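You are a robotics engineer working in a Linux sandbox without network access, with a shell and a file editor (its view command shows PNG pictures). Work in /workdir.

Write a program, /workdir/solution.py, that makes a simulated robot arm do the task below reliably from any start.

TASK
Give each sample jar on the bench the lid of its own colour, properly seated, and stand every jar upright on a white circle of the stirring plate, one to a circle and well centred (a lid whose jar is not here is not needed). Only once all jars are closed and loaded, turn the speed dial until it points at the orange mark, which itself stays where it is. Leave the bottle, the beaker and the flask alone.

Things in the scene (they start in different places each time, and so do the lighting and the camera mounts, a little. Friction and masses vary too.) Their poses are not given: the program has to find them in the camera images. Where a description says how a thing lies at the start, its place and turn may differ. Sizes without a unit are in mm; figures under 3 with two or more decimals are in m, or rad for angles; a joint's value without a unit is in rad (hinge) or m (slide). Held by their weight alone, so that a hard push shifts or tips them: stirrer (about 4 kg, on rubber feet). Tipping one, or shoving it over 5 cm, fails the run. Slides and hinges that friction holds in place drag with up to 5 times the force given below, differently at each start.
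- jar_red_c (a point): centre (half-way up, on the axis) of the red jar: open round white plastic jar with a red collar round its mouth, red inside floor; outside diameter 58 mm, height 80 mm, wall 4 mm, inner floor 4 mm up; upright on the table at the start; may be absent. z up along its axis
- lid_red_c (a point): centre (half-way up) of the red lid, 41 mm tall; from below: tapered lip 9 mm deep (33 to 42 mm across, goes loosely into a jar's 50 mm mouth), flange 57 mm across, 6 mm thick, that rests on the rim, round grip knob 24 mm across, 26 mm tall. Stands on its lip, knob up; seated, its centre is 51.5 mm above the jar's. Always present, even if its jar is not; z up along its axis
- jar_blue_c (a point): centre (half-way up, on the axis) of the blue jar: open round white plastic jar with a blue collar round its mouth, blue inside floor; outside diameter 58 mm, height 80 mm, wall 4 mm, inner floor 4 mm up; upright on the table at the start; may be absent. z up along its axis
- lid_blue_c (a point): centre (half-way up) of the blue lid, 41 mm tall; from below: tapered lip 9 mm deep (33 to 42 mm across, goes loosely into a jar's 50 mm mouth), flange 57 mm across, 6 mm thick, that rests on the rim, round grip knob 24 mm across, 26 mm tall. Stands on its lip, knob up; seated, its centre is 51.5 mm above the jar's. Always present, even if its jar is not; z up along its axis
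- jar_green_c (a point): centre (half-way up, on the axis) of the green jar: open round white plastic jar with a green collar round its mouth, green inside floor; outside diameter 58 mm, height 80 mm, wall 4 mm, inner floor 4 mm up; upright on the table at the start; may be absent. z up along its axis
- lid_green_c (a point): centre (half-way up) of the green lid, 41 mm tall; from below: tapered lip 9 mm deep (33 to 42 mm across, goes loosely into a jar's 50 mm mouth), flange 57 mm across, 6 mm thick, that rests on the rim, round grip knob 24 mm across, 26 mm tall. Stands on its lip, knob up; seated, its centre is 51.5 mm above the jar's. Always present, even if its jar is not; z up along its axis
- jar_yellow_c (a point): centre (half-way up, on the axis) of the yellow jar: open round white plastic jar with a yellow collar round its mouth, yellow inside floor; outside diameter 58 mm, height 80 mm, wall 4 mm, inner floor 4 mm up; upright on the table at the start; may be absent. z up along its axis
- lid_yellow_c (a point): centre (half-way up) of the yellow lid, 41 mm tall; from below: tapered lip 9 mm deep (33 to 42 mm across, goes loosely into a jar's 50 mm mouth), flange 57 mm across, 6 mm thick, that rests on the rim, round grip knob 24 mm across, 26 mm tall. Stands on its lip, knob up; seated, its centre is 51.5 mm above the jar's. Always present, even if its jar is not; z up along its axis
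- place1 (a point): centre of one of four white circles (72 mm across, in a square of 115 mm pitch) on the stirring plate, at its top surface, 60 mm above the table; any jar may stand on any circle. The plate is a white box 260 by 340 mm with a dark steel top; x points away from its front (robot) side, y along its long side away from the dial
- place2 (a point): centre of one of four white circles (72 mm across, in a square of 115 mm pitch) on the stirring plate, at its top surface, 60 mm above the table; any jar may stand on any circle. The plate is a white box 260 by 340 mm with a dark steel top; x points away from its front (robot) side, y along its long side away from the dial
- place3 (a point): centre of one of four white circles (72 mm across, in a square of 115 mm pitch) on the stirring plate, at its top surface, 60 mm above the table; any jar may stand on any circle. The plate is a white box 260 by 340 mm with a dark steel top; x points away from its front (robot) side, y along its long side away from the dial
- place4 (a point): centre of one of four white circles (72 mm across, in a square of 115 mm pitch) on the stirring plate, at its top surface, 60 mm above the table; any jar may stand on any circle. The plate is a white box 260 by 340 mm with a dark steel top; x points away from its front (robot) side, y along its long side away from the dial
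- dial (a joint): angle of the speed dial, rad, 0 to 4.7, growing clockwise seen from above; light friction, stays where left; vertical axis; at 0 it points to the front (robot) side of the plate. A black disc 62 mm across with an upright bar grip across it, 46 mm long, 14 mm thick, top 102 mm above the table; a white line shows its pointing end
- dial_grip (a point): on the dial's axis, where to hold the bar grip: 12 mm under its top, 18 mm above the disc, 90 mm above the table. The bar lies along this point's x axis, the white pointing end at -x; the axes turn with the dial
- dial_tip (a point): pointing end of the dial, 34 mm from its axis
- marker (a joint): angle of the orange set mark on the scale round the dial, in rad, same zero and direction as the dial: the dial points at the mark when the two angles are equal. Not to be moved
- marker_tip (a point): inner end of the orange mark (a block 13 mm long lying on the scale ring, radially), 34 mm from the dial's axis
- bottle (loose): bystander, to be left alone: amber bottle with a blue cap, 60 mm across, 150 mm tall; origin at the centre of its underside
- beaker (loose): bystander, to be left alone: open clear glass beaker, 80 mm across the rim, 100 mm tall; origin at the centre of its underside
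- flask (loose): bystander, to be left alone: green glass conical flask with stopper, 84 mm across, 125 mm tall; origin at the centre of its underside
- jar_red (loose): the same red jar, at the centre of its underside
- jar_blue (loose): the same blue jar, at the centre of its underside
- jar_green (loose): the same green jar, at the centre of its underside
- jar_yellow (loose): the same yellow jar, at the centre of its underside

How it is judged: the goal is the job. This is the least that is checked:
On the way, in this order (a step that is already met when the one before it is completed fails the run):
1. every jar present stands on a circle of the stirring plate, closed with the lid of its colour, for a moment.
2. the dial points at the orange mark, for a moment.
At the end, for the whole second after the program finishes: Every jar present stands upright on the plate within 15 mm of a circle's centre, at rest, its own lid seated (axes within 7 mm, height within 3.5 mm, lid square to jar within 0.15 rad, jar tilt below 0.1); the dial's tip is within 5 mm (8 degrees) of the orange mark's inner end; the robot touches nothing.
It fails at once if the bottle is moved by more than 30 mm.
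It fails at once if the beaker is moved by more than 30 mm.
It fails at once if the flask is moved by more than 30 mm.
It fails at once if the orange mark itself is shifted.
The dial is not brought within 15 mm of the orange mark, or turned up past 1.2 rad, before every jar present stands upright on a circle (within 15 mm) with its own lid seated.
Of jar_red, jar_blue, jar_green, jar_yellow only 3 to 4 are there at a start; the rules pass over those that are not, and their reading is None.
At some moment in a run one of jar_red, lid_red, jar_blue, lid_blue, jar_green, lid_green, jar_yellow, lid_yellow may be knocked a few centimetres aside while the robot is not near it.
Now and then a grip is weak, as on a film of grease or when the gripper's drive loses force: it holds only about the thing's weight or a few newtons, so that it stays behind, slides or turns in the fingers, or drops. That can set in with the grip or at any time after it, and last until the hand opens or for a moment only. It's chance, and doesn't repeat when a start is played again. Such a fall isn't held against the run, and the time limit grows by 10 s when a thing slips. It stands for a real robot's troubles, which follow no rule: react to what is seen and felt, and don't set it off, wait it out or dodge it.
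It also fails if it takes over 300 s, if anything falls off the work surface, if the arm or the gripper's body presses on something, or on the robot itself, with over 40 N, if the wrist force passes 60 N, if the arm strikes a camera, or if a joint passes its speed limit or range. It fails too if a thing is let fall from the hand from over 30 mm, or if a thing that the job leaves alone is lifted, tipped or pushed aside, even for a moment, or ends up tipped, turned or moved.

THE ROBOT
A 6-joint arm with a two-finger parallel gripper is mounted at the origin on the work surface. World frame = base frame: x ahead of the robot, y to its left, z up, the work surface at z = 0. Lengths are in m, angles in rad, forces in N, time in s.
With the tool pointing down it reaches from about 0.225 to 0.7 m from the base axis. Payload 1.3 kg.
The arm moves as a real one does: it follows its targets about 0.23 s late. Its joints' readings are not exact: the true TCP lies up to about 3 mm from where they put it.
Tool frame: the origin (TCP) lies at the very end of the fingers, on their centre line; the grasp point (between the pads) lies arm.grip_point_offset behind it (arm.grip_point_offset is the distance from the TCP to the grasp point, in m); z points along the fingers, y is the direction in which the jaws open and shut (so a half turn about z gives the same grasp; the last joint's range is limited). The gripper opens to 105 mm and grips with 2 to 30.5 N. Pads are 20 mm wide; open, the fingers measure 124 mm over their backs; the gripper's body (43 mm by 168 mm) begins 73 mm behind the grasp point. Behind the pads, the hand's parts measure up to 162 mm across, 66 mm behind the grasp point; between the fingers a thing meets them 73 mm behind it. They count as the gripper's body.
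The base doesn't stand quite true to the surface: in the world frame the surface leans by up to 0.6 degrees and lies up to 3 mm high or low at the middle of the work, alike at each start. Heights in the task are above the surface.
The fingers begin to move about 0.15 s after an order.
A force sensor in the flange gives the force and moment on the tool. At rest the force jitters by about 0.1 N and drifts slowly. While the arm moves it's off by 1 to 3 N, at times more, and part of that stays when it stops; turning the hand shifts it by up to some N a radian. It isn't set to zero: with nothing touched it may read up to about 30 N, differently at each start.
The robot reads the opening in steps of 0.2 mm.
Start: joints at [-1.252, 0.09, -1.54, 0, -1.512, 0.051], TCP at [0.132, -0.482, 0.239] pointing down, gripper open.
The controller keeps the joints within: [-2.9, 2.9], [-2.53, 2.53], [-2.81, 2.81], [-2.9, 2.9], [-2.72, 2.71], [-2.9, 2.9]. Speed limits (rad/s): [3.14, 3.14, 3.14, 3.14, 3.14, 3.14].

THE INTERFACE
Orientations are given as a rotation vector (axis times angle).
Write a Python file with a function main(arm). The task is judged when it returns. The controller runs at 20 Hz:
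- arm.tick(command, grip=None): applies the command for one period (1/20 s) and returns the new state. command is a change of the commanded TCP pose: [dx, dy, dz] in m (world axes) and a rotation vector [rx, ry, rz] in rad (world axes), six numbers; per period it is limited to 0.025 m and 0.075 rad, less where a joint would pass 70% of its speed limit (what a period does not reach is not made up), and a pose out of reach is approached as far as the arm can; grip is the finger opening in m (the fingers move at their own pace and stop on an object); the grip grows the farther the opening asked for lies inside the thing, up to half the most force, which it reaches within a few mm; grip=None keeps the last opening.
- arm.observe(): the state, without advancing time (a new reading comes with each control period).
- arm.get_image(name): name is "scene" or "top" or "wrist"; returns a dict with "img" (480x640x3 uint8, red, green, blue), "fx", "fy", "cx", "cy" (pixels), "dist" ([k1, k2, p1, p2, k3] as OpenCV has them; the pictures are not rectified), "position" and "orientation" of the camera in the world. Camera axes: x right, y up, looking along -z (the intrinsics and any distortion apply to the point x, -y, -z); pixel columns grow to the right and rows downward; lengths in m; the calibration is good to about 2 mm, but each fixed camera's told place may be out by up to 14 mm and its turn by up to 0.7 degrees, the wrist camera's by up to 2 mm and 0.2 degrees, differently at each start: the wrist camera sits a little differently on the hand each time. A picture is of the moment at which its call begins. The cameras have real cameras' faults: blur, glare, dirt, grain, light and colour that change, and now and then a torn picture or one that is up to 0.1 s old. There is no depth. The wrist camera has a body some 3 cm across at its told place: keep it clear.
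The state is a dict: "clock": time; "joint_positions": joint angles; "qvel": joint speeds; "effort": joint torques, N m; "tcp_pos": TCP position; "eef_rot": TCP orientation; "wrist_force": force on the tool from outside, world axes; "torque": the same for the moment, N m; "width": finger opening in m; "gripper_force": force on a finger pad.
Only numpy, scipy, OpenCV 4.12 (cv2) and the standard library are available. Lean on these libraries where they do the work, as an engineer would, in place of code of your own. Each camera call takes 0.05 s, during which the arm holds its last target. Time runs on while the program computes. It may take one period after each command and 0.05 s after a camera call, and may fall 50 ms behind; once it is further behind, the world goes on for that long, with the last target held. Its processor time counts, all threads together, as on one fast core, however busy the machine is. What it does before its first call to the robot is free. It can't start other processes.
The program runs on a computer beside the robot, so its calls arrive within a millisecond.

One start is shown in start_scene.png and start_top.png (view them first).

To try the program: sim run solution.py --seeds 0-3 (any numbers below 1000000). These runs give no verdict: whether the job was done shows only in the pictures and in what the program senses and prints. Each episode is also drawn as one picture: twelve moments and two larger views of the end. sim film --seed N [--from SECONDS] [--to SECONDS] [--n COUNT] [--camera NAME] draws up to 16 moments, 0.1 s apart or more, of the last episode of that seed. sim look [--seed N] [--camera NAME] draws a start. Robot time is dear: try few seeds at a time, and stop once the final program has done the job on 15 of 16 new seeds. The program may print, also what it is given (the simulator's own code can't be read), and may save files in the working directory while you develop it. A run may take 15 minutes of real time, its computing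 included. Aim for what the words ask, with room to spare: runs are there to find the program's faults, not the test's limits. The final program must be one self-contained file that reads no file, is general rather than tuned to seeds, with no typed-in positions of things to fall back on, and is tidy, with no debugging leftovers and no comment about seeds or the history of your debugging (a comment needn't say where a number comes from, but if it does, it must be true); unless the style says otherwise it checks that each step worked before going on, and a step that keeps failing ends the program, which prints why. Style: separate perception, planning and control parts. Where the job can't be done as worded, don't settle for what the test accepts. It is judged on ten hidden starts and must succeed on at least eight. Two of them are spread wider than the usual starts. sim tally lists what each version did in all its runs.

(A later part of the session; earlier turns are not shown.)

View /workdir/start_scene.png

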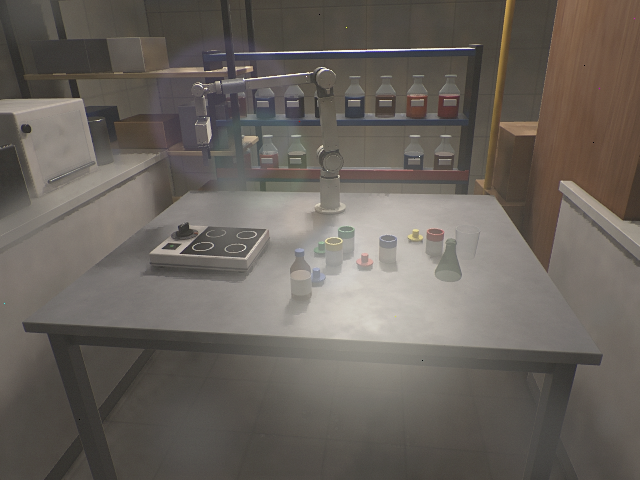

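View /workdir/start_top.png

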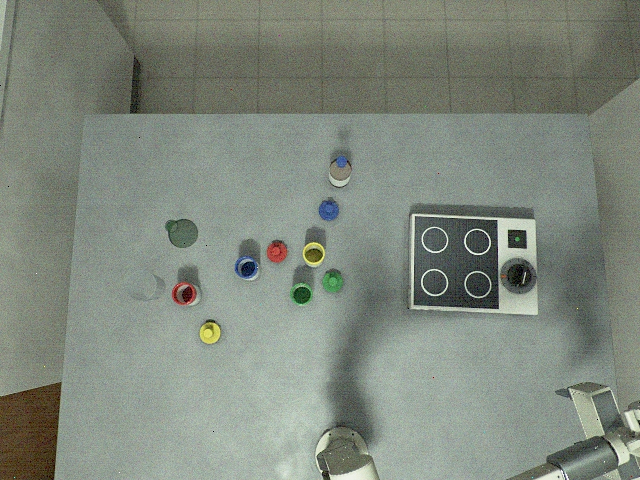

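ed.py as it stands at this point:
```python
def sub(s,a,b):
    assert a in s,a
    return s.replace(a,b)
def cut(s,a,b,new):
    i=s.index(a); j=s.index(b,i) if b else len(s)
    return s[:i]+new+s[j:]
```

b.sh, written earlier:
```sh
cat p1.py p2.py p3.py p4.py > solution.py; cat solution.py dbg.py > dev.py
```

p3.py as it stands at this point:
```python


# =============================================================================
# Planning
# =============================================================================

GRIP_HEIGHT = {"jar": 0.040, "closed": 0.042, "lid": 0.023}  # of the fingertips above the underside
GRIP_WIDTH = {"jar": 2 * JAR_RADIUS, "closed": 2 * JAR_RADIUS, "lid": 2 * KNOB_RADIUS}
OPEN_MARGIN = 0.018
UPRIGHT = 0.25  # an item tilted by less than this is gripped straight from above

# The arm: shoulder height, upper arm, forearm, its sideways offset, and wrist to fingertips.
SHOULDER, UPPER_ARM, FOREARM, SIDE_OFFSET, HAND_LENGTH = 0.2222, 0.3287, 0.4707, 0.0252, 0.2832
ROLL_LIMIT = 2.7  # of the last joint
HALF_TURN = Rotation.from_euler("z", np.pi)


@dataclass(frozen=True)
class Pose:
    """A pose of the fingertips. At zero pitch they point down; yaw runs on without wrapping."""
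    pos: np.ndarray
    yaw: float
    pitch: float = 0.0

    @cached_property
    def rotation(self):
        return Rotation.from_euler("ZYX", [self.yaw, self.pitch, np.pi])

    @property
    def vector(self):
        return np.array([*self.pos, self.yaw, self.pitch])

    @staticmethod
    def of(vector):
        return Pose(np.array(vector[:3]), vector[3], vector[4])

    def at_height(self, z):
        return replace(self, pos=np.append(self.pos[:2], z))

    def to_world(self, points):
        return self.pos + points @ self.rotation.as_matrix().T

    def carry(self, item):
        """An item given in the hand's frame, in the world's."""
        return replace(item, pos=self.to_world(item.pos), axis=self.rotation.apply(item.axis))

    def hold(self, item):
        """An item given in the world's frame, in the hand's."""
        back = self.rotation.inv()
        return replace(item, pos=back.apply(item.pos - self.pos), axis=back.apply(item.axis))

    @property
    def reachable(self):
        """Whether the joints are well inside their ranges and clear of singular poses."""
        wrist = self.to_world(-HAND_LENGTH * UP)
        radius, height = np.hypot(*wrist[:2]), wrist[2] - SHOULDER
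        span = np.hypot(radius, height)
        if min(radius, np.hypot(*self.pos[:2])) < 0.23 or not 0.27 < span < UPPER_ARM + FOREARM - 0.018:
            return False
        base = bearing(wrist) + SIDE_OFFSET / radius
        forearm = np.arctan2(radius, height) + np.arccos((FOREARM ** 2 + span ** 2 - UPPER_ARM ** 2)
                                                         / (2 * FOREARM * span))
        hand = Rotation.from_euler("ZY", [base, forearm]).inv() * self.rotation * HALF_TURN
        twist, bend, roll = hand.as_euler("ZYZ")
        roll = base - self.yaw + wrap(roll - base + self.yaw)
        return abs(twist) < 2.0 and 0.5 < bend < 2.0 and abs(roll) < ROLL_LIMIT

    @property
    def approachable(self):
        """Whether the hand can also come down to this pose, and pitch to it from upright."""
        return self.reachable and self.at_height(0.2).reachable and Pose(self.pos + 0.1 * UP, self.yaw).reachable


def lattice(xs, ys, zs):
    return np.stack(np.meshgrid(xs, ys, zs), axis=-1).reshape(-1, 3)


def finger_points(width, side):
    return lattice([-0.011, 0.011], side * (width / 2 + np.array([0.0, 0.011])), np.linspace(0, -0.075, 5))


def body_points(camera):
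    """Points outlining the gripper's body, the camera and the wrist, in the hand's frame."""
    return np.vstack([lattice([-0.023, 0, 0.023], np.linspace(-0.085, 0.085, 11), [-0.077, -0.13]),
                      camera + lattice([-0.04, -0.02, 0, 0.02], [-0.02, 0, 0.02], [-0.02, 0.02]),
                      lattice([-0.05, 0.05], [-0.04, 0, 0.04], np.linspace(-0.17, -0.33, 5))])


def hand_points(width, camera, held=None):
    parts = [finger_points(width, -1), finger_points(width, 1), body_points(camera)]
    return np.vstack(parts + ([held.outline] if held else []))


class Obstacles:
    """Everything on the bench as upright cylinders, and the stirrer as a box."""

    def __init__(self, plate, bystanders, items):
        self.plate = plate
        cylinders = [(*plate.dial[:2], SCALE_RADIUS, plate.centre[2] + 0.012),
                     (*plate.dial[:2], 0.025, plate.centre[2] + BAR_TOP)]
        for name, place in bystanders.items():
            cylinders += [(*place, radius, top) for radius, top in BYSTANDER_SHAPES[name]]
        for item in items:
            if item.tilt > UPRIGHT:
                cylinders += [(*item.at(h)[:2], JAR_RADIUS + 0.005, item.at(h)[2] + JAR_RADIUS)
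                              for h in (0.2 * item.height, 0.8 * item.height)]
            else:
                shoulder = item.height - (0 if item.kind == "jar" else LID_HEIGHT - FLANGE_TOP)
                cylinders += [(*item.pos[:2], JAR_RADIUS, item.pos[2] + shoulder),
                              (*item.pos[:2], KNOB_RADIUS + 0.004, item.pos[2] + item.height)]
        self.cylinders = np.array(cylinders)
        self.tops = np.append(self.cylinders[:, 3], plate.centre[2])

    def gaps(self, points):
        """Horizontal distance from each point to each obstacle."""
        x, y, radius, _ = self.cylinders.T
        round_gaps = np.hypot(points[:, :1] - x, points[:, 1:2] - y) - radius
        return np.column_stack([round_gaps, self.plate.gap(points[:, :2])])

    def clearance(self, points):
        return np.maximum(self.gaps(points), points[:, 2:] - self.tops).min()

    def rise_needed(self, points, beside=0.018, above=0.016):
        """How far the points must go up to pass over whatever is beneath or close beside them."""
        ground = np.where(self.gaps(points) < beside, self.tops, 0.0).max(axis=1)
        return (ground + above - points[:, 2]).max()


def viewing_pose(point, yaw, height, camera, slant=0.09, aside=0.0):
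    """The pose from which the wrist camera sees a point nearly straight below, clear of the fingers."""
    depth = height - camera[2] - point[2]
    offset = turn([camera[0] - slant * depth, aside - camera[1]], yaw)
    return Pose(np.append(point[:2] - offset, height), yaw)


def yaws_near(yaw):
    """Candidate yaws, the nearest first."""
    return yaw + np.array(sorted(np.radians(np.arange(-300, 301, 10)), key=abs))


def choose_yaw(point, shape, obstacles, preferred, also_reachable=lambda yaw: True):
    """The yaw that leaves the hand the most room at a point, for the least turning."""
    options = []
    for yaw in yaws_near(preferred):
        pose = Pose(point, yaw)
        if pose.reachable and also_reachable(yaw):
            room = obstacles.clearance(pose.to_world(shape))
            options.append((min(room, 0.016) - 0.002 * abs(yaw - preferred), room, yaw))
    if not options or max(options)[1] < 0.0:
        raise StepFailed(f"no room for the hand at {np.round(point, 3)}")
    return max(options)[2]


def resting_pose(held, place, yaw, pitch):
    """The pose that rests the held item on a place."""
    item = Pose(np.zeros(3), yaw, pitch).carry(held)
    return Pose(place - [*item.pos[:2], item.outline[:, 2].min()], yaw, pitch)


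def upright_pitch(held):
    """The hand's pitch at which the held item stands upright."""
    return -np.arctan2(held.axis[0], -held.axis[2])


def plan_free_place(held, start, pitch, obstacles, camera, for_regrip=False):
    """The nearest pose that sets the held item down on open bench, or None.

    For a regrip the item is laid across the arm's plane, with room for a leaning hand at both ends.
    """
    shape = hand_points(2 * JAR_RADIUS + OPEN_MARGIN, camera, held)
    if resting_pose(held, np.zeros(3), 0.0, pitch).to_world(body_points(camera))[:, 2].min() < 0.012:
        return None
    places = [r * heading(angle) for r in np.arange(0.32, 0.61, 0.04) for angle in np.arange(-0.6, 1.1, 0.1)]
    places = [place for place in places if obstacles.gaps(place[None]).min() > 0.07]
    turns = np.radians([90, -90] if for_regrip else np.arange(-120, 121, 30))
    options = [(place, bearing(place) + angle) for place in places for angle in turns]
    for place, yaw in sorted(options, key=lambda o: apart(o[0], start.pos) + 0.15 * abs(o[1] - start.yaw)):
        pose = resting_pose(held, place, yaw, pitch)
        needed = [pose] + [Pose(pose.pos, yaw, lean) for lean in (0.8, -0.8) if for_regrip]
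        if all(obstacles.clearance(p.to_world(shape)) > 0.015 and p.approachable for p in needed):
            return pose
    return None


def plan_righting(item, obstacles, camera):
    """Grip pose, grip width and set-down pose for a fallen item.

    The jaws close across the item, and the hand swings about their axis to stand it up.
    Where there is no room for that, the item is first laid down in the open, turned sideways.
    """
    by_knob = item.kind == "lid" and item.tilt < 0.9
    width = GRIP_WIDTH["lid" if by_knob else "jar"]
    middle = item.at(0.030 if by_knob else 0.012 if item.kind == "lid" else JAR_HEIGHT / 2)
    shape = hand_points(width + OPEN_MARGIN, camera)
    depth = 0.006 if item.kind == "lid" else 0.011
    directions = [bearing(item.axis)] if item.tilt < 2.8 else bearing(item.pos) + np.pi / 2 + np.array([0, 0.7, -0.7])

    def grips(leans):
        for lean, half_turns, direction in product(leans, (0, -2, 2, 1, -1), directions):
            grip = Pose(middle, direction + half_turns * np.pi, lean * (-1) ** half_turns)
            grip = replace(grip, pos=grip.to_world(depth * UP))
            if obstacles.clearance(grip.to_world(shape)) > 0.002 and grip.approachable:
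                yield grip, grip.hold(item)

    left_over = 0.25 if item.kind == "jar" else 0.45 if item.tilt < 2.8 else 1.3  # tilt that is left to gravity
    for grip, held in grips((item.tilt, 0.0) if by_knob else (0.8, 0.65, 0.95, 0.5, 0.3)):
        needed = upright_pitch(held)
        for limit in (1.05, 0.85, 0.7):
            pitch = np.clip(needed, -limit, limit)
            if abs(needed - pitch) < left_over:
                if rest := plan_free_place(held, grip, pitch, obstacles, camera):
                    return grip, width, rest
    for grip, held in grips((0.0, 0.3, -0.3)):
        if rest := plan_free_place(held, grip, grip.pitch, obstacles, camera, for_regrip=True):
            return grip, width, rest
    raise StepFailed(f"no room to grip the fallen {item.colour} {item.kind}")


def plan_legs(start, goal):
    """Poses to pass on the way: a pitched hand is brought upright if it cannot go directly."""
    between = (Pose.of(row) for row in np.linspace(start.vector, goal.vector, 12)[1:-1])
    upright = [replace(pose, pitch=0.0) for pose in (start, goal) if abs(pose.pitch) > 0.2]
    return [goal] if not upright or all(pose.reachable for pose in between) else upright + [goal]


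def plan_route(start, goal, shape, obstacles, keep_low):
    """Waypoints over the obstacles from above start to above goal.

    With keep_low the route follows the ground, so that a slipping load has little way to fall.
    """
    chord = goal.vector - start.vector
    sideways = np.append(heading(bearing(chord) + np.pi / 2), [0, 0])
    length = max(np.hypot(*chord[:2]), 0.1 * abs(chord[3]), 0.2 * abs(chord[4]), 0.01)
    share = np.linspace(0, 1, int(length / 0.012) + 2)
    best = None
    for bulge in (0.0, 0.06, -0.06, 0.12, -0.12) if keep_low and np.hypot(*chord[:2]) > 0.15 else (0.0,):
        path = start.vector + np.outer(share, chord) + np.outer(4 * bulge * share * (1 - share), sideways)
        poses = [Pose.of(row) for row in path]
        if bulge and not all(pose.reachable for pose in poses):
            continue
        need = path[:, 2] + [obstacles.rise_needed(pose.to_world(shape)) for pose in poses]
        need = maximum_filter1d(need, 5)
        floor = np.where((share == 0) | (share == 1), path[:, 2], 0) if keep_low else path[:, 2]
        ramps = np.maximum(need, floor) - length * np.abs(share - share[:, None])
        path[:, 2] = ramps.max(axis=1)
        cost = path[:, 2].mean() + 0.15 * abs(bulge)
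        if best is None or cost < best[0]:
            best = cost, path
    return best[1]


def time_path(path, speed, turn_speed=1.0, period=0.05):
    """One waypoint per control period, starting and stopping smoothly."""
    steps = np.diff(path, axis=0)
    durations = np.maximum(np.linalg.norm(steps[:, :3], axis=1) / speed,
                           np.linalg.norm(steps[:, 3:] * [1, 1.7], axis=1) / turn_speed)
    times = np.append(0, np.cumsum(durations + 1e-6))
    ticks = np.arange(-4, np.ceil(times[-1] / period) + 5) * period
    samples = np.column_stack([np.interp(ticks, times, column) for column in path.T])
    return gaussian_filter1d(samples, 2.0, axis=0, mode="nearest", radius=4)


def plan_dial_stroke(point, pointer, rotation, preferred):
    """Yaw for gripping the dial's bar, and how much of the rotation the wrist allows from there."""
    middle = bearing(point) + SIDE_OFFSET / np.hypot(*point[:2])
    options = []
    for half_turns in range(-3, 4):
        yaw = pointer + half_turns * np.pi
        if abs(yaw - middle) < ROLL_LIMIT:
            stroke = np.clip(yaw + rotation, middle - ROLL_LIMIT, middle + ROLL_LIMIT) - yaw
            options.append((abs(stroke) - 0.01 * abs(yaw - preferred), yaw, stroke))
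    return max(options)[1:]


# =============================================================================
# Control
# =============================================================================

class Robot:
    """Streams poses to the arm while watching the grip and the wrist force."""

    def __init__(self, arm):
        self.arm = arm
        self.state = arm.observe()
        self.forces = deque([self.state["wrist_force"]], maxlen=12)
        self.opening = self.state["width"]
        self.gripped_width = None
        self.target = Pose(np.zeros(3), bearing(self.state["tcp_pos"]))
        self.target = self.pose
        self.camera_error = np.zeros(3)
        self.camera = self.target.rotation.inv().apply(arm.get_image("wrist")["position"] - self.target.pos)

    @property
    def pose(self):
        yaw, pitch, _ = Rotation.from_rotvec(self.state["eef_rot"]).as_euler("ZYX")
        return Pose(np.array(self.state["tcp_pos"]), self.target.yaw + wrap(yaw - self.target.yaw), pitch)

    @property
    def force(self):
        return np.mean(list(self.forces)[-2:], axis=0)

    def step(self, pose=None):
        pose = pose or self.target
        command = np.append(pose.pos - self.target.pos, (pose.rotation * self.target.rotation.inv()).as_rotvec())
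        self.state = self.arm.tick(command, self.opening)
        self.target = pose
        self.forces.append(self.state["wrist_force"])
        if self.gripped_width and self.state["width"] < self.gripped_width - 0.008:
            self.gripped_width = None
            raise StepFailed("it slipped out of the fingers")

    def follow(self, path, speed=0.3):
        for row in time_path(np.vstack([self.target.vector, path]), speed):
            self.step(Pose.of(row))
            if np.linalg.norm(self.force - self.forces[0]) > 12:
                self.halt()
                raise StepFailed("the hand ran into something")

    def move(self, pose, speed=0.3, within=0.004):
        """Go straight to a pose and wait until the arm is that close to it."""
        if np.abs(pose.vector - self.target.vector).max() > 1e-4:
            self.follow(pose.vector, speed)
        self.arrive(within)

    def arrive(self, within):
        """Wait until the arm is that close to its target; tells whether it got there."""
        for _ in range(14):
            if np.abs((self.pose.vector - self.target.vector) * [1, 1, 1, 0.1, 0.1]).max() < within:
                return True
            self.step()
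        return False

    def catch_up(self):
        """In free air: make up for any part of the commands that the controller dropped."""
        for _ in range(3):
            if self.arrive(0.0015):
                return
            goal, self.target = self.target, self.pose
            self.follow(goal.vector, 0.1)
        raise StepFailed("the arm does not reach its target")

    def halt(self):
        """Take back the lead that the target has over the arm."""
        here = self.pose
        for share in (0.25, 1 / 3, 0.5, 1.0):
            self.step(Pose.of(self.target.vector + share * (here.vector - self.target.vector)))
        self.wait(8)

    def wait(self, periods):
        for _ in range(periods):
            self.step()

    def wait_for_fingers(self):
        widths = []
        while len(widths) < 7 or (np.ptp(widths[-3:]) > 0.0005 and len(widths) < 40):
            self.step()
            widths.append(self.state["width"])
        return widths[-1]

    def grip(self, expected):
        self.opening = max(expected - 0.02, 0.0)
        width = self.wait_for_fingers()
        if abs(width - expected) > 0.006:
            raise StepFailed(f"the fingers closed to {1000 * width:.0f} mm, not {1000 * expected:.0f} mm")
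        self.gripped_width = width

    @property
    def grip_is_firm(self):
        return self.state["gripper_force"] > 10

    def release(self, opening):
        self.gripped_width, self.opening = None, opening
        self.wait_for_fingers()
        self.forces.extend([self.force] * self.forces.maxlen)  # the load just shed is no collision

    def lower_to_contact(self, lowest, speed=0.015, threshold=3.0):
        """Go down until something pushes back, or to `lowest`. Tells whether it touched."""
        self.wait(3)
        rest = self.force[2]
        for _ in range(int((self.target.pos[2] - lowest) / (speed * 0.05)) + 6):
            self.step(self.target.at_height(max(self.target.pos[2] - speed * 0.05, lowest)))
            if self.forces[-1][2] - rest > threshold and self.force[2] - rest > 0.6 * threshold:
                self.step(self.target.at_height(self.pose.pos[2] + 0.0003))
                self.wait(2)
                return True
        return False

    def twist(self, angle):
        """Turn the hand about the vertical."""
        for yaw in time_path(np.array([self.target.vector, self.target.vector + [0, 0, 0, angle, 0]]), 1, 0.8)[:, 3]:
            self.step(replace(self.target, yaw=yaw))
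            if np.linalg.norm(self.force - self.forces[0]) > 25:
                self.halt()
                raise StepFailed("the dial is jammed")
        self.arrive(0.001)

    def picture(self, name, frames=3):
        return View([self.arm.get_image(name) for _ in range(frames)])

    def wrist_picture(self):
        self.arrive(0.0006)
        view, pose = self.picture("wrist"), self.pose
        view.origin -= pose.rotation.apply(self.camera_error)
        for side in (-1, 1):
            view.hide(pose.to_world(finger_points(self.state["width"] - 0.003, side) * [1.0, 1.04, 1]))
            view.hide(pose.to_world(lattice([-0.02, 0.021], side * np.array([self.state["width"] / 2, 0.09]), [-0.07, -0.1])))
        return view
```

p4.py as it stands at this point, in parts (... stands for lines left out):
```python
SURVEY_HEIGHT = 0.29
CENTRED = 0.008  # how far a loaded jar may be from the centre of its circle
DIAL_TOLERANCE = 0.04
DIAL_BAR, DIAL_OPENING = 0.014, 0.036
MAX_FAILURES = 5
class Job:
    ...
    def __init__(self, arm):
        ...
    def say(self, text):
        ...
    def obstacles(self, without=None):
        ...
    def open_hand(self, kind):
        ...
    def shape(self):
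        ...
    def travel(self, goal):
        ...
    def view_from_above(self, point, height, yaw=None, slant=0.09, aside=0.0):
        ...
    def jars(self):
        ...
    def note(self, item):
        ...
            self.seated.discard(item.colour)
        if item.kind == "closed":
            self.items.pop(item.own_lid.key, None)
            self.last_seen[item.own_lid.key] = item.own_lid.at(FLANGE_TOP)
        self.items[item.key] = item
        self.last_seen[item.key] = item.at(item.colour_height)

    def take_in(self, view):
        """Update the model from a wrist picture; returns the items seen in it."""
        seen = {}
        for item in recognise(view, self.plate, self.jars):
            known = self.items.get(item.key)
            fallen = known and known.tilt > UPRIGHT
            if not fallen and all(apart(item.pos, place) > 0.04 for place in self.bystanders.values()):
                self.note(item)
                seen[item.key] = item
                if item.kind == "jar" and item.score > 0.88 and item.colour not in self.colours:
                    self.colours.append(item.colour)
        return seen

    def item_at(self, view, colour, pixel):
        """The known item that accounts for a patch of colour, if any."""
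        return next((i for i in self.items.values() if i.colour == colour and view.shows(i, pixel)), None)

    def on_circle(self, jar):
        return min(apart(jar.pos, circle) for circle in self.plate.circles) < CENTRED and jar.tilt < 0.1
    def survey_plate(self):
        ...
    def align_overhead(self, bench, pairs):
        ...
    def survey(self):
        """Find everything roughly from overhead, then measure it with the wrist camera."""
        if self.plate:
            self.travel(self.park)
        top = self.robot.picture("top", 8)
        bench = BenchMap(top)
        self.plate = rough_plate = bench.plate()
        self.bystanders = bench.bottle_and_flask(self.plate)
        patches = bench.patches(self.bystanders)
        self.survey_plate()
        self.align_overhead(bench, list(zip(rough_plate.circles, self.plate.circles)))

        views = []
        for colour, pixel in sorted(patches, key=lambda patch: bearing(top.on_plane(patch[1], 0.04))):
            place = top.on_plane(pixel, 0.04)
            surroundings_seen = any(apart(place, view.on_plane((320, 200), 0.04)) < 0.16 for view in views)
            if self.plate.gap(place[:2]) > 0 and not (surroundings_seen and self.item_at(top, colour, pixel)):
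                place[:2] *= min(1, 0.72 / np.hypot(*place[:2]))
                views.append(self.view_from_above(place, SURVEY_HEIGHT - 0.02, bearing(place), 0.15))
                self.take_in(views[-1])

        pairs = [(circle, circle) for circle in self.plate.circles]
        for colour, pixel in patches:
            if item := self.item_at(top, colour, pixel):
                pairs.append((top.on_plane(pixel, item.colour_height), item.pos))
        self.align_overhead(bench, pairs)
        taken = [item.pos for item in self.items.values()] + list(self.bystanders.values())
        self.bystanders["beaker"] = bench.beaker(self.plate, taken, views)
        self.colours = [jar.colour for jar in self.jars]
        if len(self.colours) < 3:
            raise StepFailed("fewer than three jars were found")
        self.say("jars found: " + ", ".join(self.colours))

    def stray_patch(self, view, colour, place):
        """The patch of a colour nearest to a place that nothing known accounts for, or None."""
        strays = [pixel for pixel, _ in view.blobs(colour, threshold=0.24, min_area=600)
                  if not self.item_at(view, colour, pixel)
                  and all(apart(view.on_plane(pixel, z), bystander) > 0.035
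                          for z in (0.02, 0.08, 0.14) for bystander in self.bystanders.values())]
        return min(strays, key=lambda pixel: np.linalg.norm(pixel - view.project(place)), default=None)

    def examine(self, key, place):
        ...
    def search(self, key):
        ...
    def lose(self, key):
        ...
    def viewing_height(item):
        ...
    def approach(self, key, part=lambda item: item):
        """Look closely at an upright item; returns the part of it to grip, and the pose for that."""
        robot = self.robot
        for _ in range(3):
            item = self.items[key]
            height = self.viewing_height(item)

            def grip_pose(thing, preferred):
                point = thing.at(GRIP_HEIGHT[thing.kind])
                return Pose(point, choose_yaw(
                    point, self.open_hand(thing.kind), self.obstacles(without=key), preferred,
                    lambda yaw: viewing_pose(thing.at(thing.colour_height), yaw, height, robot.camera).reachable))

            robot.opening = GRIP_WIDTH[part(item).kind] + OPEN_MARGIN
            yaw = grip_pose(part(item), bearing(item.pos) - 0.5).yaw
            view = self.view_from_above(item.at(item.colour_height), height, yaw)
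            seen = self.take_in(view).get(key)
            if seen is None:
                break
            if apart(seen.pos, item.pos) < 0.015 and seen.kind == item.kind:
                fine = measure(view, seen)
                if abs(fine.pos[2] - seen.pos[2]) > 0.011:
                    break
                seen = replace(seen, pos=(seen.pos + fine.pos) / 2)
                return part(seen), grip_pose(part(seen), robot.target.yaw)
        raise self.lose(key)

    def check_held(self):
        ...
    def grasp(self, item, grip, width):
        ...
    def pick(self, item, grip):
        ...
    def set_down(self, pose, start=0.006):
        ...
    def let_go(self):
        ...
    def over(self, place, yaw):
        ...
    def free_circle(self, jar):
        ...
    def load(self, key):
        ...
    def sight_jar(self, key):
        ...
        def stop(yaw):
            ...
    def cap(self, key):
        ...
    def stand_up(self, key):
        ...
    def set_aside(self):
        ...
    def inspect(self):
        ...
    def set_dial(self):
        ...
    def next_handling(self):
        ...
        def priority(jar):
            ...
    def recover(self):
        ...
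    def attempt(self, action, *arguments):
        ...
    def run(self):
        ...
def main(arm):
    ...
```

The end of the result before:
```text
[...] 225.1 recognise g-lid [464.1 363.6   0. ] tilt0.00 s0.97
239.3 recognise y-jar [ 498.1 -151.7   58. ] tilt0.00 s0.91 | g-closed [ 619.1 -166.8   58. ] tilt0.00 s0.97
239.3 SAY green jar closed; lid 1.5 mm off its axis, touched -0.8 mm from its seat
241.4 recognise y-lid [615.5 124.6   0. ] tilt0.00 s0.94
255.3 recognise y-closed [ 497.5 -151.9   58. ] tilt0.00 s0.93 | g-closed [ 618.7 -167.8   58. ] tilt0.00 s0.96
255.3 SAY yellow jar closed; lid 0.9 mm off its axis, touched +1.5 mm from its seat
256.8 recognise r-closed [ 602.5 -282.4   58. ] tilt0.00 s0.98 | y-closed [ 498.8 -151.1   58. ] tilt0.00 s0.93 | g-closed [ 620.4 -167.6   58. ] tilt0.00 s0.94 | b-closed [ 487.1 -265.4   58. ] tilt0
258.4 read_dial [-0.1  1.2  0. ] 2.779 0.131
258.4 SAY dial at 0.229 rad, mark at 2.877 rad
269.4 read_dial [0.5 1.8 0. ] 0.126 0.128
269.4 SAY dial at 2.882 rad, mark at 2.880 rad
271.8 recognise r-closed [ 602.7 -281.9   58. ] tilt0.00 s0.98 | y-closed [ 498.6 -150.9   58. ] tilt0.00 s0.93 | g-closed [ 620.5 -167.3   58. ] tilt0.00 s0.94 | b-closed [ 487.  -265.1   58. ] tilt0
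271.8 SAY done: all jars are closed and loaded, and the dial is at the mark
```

```bash
cd /workdir; python3 - <<'E'
from ed import *
s=open('p3.py').read()
s=cut(s,"    turns = np.radians([90, -90] if","def plan_legs",'''    turns = np.radians([90, -90] if for_regrip else np.arange(-120, 121, 30))
    skew = wrap(bearing(start.carry(held).axis) - start.yaw) if for_regrip else 0.0
    options = [(place, bearing(place) + angle - skew) for place in places for angle in turns]
    for place, yaw in sorted(options, key=lambda o: apart(o[0], start.pos) + 0.15 * abs(o[1] - start.yaw)):
        pose = resting_pose(held, place, yaw, pitch)
        needed = [pose] + [Pose(pose.pos, yaw + skew, lean) for lean in (0.8, -0.8) if for_regrip]
        if all(obstacles.clearance(p.to_world(shape)) > 0.015 and p.approachable for p in needed):
            return pose
    return None


def plan_righting(item, obstacles, camera):
    """Grip pose, grip width and set-down pose for a fallen item.

    The jaws close across the item, and the hand swings about their axis to stand it up.
    Where there is no room for that, the item is only moved into the open, for a second go.
    """
    by_knob = item.kind == "lid" and item.tilt < 0.9
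    inverted = item.tilt > 2.8
    middle = item.at(0.030 if by_knob else 0.012 if item.kind == "lid" else JAR_HEIGHT / 2)
    across, depth = GRIP_WIDTH["lid" if by_knob else "jar"], 0.006 if item.kind == "lid" else 0.011
    directions = bearing(item.pos) + np.radians([90, 50, 130]) if inverted else [bearing(item.axis)]

    def grips(leans, skew, width, depth):
        shape = hand_points(width + OPEN_MARGIN, camera)
        for lean, half_turns, direction in product(leans, (0, -2, 2, 1, -1), directions):
            grip = Pose(middle, direction + skew + half_turns * np.pi, lean * (-1) ** half_turns)
            grip = replace(grip, pos=grip.to_world(depth * UP))
            if obstacles.clearance(grip.to_world(shape)) > 0.001 and grip.approachable:
                yield grip, grip.hold(item)

    left_to_gravity = 1.3 if inverted else 0.45 if item.kind == "lid" else 0.25
    for grip, held in grips((item.tilt, 0.0) if by_knob else (0.8, 0.65, 0.95, 0.5, 0.3), 0.0, across, depth):
        for limit in (1.05, 0.85, 0.7):
            pitch = np.clip(upright_pitch(held), -limit, limit)
            if abs(upright_pitch(held) - pitch) < left_to_gravity:
                if rest := plan_free_place(held, grip, pitch, obstacles, camera):
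                    return grip, across, rest

    ways = [(skew, across, depth) for skew in (0.0, 0.25, -0.25)]
    if item.kind == "lid":
        ways += [(skew, across, depth) for skew in (0.5, -0.5)]
    else:
        ways.insert(1, (np.pi / 2, JAR_HEIGHT, 0.0))  # by its two ends
    for skew, width, depth in ways:
        for grip, held in grips((0.0, 0.3, -0.3), skew, width, depth):
            if rest := plan_free_place(held, grip, grip.pitch, obstacles, camera, for_regrip=True):
                return grip, width, rest
    raise StepFailed(f"no room to grip the fallen {item.colour} {item.kind}")


''')
s=sub(s,"turn_speed=1.0","turn_speed=1.2"); s=sub(s,"[1, 1.7]","[1, 1.8]")
open('p3.py','w').write(s)
s=open('p4.py').read()
s=cut(s,"    def take_in(","    def item_at",'''    def is_bystander(self, view, pixel):
        """Whether the line of sight through a pixel passes through the bottle or the flask."""
        return any(apart(view.on_plane(pixel, z), self.bystanders[name]) < 0.032
                   for z in (0.0, 0.04, 0.08, 0.12) for name in ("bottle", "flask"))

    def take_in(self, view):
        """Update the model from a wrist picture; returns the items seen in it."""
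        seen = {}
        for item in recognise(view, self.plate, self.jars):
            known = self.items.get(item.key)
            if known and (known.tilt > UPRIGHT or apart(known.pos, item.pos) > 0.12):
                continue  # a fallen or far-travelled item takes a proper search
            if not self.is_bystander(view, view.project(item.at(item.colour_height))):
                self.note(item)
                seen[item.key] = item
                if item.kind == "jar" and item.score > 0.9 and item.colour not in self.colours:
                    self.colours.append(item.colour)
        return seen

''')
s=cut(s,"                  if not self.item_at(view, colour, pixel)\n","        return min(strays","                  if not self.item_at(view, colour, pixel) and not self.is_bystander(view, pixel)]\n")
s=sub(s,'''                fine = measure(view, seen)
                if abs(fine.pos[2] - seen.pos[2]) > 0.011:
                    break
                seen = replace(seen, pos=(seen.pos + fine.pos) / 2)
''','''                shift = measure(view, seen).pos - seen.pos
                if seen.kind == "lid" and shift[2] > 0.012:  # its flange is too high: upside down
                    break
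                if np.linalg.norm(shift) < 0.012:
                    seen = replace(seen, pos=seen.pos + shift / 2)
''')
s=sub(s,'''        if self.plate:
            self.travel(self.park)
''','''        if self.plate:
            self.travel(self.park)
            self.items.clear()
''')
open('p4.py','w').write(s)
E
sh b.sh; sed -i 's/^_DROPS=.*/_DROPS=[("jar",0.10,0.125),("jar",0.11,0.1),("lid",0.17,0.03)]/' inj2.py; cat dev.py inj2.py > dev2.py; sim run dev2.py --seeds 14 | tail -40; grep -v tint d/r9/v.txt | grep -A1000 INJ| grep -v 'held' | cut -c1-200
```

```text
      File "/workdir/dev2.py", line 1420, in set_dial
        self.inspect()
        ~~~~~~~~~~~~^^
      File "/workdir/dev2.py", line 1401, in inspect
        seen = self.take_in(self.view_from_above(self.plate.centre + JAR_HEIGHT * UP, 0.31,
                            ~~~~~~~~~~~~~~~~~~~~^^^^^^^^^^^^^^^^^^^^^^^^^^^^^^^^^^^^^^^^^^^
                                                 self.plate.yaw + quarter_turns * np.pi / 2, 0.14))
                                                 ^^^^^^^^^^^^^^^^^^^^^^^^^^^^^^^^^^^^^^^^^^^^^^^^^
      File "/workdir/dev2.py", line 1046, in view_from_above
        self.travel(pose)
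        ~~~~~~~~~~~^^^^^^
      File "/workdir/dev2.py", line 1037, in travel
        robot.catch_up()
        ~~~~~~~~~~~~~~^^
      File "/workdir/dev2.py", line 915, in catch_up
        if self.arrive(0.0015):
           ~~~~~~~~~~~^^^^^^^^
      File "/workdir/dev2.py", line 909, in arrive
        self.step()
        ~~~~~~~~~^^
      File "/workdir/dev2.py", line 1583, in _st2
        _step2(self,pose)
        ~~~~~~^^^^^^^^^^^
      File "/workdir/dev2.py", line 1567, in _st
        _step(self,pose)
        ~~~~~^^^^^^^^^^^
      File "/workdir/dev2.py", line 884, in step
        self.state = self.arm.tick(command, self.opening)
                     ~~~~~~~~~~~~~^^^^^^^^^^^^^^^^^^^^^^^
      File "/workdir/dev2.py", line 1512, in tick
        st=s.a.tick(c,g); s.log.append(dict(st,grip=g)); return st
    Over: ended
    
    run 9 cam [-2.5915 -0.8446  0.    ] by {'bottle': array([ 0.7714, -0.0461]), 'flask': array([0.6979, 0.3743]), 'beaker': array([0.408, 0.476])}
    Exception ignored in: <_io.TextIOWrapper mode='rw' encoding='UTF-8'>
    Traceback (most recent call last):
    BrokenPipeError: [Errno 32] Broken pipe
seed 14 drawn, picture: /workdir/pics/film_11_14.png
1 run
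26.4 SAY INJECT drop [ 496. -140.  113.]
26.6 SAY load yellow jar: it slipped out of the fingers
30.9 recognise r-lid [574.8  41.7   0. ] tilt0.00 s0.96 | y-jar [ 491.5 -195.4   56.8] tilt0.00 s0.90 | g-lid [472.2 -11.4   0. ] tilt0.00 s0.97
33.3 recognise r-lid [574.2  40.8   0. ] tilt0.00 s0.97 | y-jar [ 492.8 -196.    56.8] tilt0.00 s0.87
39.5 SAY INJECT drop [ 495. -200.  119.]
39.7 SAY load yellow jar: it slipped out of the fingers
43.9 recognise r-lid [575.   41.6   0. ] tilt0.00 s0.96 | y-jar [ 513.2 -225.6   56.8] tilt0.00 s0.91
46.1 recognise r-lid [574.6  40.7   0. ] tilt0.00 s0.97 | y-jar [ 513.3 -226.8   56.8] tilt0.00 s0.85
57.2 recognise r-lid [575.   40.9   0. ] tilt0.00 s0.97 | y-jar [ 568.7 -238.4   56.8] tilt0.00 s0.87
57.2 SAY yellow jar loaded, 0.8 mm off centre
59.7 recognise r-jar [374.2 227.5   0. ] tilt0.00 s0.93
73.5 recognise r-jar [ 585.4 -353.4   56.8] tilt0.00 s0.87
73.5 SAY red jar loaded, 1.1 mm off centre
76.6 recognise y-lid [476.4 133.9   0. ] tilt0.00 s0.98 | b-jar [467.2 278.5   0. ] tilt0.00 s0.96
89.7 recognise b-jar [ 471.6 -369.3   56.8] tilt0.00 s0.89
89.7 SAY blue jar loaded, 1.0 mm off centre
92.9 recognise y-lid [477.6 135.    0. ] tilt0.00 s0.97 | g-jar [653.3 278.2   0. ] tilt0.00 s0.96 | b-lid [587.2 355.3   0. ] tilt0.00 s0.96
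105.4 recognise g-jar [ 456.2 -255.3   56.8] tilt0.00 s0.85 | b-jar [ 472.1 -369.5   56.8] tilt0.00 s0.96
105.4 SAY green jar loaded, 1.1 mm off centre
108.5 recognise b-lid [587.3 354.5   0. ] tilt0.00 s0.95
116.4 SAY INJECT drop [ 474. -243.  180.]
116.6 SAY cap blue jar: it slipped out of the fingers
119.4 recognise r-jar [ 585.3 -353.    56.8] tilt0.00 s0.97 | g-lid [472.1 -12.9   0. ] tilt0.00 s0.98 | g-jar [ 456.8 -254.7   56.8] tilt0.00 s0.93
123.6 recognise r-jar [ 585.7 -352.7   56.8] tilt0.00 s0.94 | g-jar [ 456.8 -254.8   56.8] tilt0.00 s0.96
123.6 SAY search blue lid: it is nowhere to be seen
125.7 recognise r-jar [ 585.7 -352.9   56.8] tilt0.00 s0.94 | g-jar [ 456.8 -254.9   56.8] tilt0.00 s0.95
127.2 recognise g-jar [ 457.5 -255.2   56.8] tilt0.00 s0.94
128.9 recognise y-jar [ 538.5 -211.2   56.8] tilt0.00 s0.93 | g-lid [472.4 -12.2   0. ] tilt0.00 s0.96 | g-jar [ 455.7 -255.6   56.8] tilt0.00 s0.93
128.9 measure_fallen b-jar [ 490.6 -347.5   13.9] tilt0.26 s0.54 axis [-0.2008  0.1624  0.9661]
133.5 recognise r-jar [ 585.7 -352.9   56.8] tilt0.00 s0.94 | g-jar [ 456.9 -254.5   56.8] tilt0.00 s0.96
135.2 recognise g-jar [ 457.5 -255.4   56.8] tilt0.00 s0.95
136.9 recognise y-jar [ 538.7 -210.9   56.8] tilt0.00 s0.93 | g-lid [472.3 -12.3   0. ] tilt0.00 s0.97 | g-jar [ 455.5 -255.6   56.8] tilt0.00 s0.93 | b-lid [ 481.3 -318.3   56.8] tilt0.00 s0.80
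136.9 measure_fallen b-jar [ 467.6 -375.5   59.2] tilt0.13 s0.88 axis [0.0672 0.108  0.9919]
136.9 SAY blue jar found again, tilted by 7 degrees
138.6 recognise r-jar [ 585.3 -353.2   56.8] tilt0.00 s0.97 | y-jar [ 539.2 -211.6   56.8] tilt0.00 s0.97
138.6 SAY load blue jar: the blue jar is not where it should be
141.1 recognise r-jar [ 585.9 -353.    56.8] tilt0.00 s0.94 | g-jar [ 456.8 -254.7   56.8] tilt0.00 s0.97
145.3 recognise r-jar [ 585.8 -352.7   56.8] tilt0.00 s0.94 | g-jar [ 456.8 -254.5   56.8] tilt0.00 s0.96
145.3 SAY search blue jar: it is nowhere to be seen
150.5 recognise r-jar [ 585.8 -352.9   56.8] tilt0.00 s0.93 | g-jar [ 456.9 -254.7   56.8] tilt0.00 s0.97
152.1 recognise g-jar [ 457.7 -255.5   56.8] tilt0.00 s0.95
153.8 recognise y-jar [ 538.5 -211.    56.8] tilt0.00 s0.93 | g-lid [472.3 -12.3   0. ] tilt0.00 s0.97 | g-jar [ 455.8 -255.4   56.8] tilt0.00 s0.93
153.8 measure_fallen b-jar [ 494.6 -349.5   17.1] tilt0.35 s0.55 axis [-0.2731  0.2026  0.9404]
153.8 SAY search blue jar: it is nowhere to be seen
159.4 recognise r-jar [ 585.7 -352.6   56.8] tilt0.00 s0.94 | g-jar [ 456.9 -254.7   56.8] tilt0.00 s0.97
161.1 recognise g-jar [ 457.4 -255.4   56.8] tilt0.00 s0.95
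162.8 recognise y-jar [ 538.5 -210.9   56.8] tilt0.00 s0.93 | g-lid [471.9 -12.5   0. ] tilt0.00 s0.97 | g-jar [ 455.5 -255.7   56.8] tilt0.00 s0.93
162.8 measure_fallen b-jar [ 502.8 -377.6   69.8] tilt0.49 s0.82 axis [-0.4495  0.1361  0.8828]
162.8 SAY blue jar found again, tilted by 28 degrees
162.8 plan_righting [ 0.4912 -0.3741  0.0964 -0.2939 -0.65  ] [ 0.3838 -0.1187  0.0291 -0.3    -0.1611]
177.2 recognise r-lid [574.5  41.5   0. ] tilt0.00 s0.96 | g-lid [471.3 -11.9   0. ] tilt0.00 s0.98 | g-jar [ 455.4 -257.    56.8] tilt0.00 s0.94 | b-jar [ 336.1 -100.1    0. ] tilt0.00 s0.97
179.0 recognise r-jar [ 586.2 -353.7   56.8] tilt0.00 s0.86 | y-jar [ 538.7 -210.9   56.8] tilt0.00 s0.94
180.6 recognise g-jar [ 457.2 -254.8   56.8] tilt0.00 s0.94
182.4 recognise g-lid [471.7 -11.7   0. ] tilt0.00 s0.98 | g-jar [ 455.2 -257.    56.8] tilt0.00 s0.90 | b-lid [ 481.2 -315.9   56.8] tilt0.00 s0.89
182.4 measure_fallen b-lid [ 477.6 -302.6   90.5] tilt2.21 s0.94 axis [ 0.3511 -0.7202 -0.5984]
182.4 SAY blue lid found again, tilted by 127 degrees
182.4 plan_righting [ 0.4819 -0.3112  0.0773 -1.1172  0.    ] [ 0.3939  0.07    0.021  -1.3708  0.    ]
196.9 recognise r-lid [573.1  41.2   0. ] tilt0.00 s0.97 | y-lid [476.9 133.5   0. ] tilt0.00 s0.94 | g-lid [470.5 -12.2   0. ] tilt0.00 s0.97
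198.5 recognise y-lid [475.9 133.8   0. ] tilt0.00 s0.95
200.2 recognise y-lid [476.9 133.5   0. ] tilt0.00 s0.92 | g-lid [725.3 413.    0. ] tilt0.00 s0.81
200.2 measure_fallen b-lid [392.5  80.   29.5] tilt2.12 s0.94 axis [ 0.1799 -0.8311 -0.5261]
200.2 SAY blue lid found again, tilted by 122 degrees
200.2 plan_righting [ 0.3938  0.0742  0.019  -1.3576  0.8   ] [ 0.3545  0.0632  0.013  -1.3708 -1.05  ]
215.5 recognise r-lid [573.3  41.4   0. ] tilt0.00 s0.97 | y-lid [476.4 134.    0. ] tilt0.00 s0.94 | g-lid [470.6 -12.4   0. ] tilt0.00 s0.98 | b-lid [353.1  72.5   0. ] tilt0.00 s0.96
217.4 recognise r-lid [574.4  40.8   0. ] tilt0.00 s0.97 | y-jar [ 538.8 -212.4   56.8] tilt0.00 s0.86 | g-jar [ 455.5 -256.5   56.8] tilt0.00 s0.93 | b-jar [ 337.2 -100.6    0. ] tilt0.00 s0.97
227.0 recognise y-jar [ 569.2 -238.5   56.8] tilt0.00 s0.86 | g-jar [ 455.5 -255.7   56.8] tilt0.00 s0.95
227.0 SAY yellow jar loaded, 0.3 mm off centre
228.9 recognise g-lid [470.4 -12.9   0. ] tilt0.00 s0.98 | b-lid [353.2  72.1   0. ] tilt0.00 s0.97 | b-jar [ 335.8 -101.1    0. ] tilt0.00 s0.97
240.8 recognise b-jar [ 471.3 -368.7   56.8] tilt0.00 s0.88
240.8 SAY blue jar loaded, 0.5 mm off centre
243.2 recognise b-lid [353.6  71.9   0. ] tilt0.00 s0.96
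257.0 recognise r-jar [ 585.4 -353.1   56.8] tilt0.00 s0.97 | y-jar [ 570.  -238.1   56.8] tilt0.00 s0.97 | b-closed [ 471.6 -368.2   56.8] tilt0.00 s0.96
257.0 SAY blue jar closed; lid 1.3 mm off its axis, touched +1.3 mm from its seat
259.3 recognise r-lid [574.5  41.4   0. ] tilt0.00 s0.96 | g-lid [472.1 -11.8   0. ] tilt0.00 s0.97
272.7 recognise r-closed [ 584.6 -352.9   56.8] tilt0.00 s0.96 | g-jar [ 455.8 -255.2   56.8] tilt0.00 s0.98 | b-closed [ 471.9 -368.4   56.8] tilt0.00 s0.96
272.7 SAY red jar closed; lid 1.3 mm off its axis, touched +1.3 mm from its seat
274.8 recognise y-lid [477.1 134.    0. ] tilt0.00 s0.97 | g-lid [471.2 -12.3   0. ] tilt0.00 s0.98
287.6 recognise y-jar [ 569.7 -237.8   56.8] tilt0.00 s0.96 | g-closed [ 455.7 -255.5   56.8] tilt0.00 s0.96
287.6 SAY green jar closed; lid 1.4 mm off its axis, touched +1.7 mm from its seat
290.2 recognise y-lid [477.6 133.5   0. ] tilt0.00 s0.95
304.0 recognise y-closed [ 567.1 -238.2   56.8] tilt0.00 s0.89 | g-closed [ 455.2 -256.6   56.8] tilt0.00 s0.96
304.0 SAY yellow jar closed; lid 2.0 mm off its axis, touched -7.6 mm from its seat
305.5 recognise r-closed [ 585.9 -353.6   56.8] tilt0.00 s0.96 | y-closed [ 567.9 -237.2   56.8] tilt0.00 s0.93 | g-closed [ 455.3 -255.7   56.8] tilt0.00 s0.93 | b-closed [ 471.  -369.7   56.8] tilt0
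307.1 read_dial [-1.1 -0.   0. ] -3.042 0.451
307.1 SAY dial at 0.040 rad, mark at 2.830 rad
318.2 read_dial [-0.9  0.5  0. ] 0.452 0.441
318.2 SAY dial at 2.829 rad, mark at 2.840 rad
```

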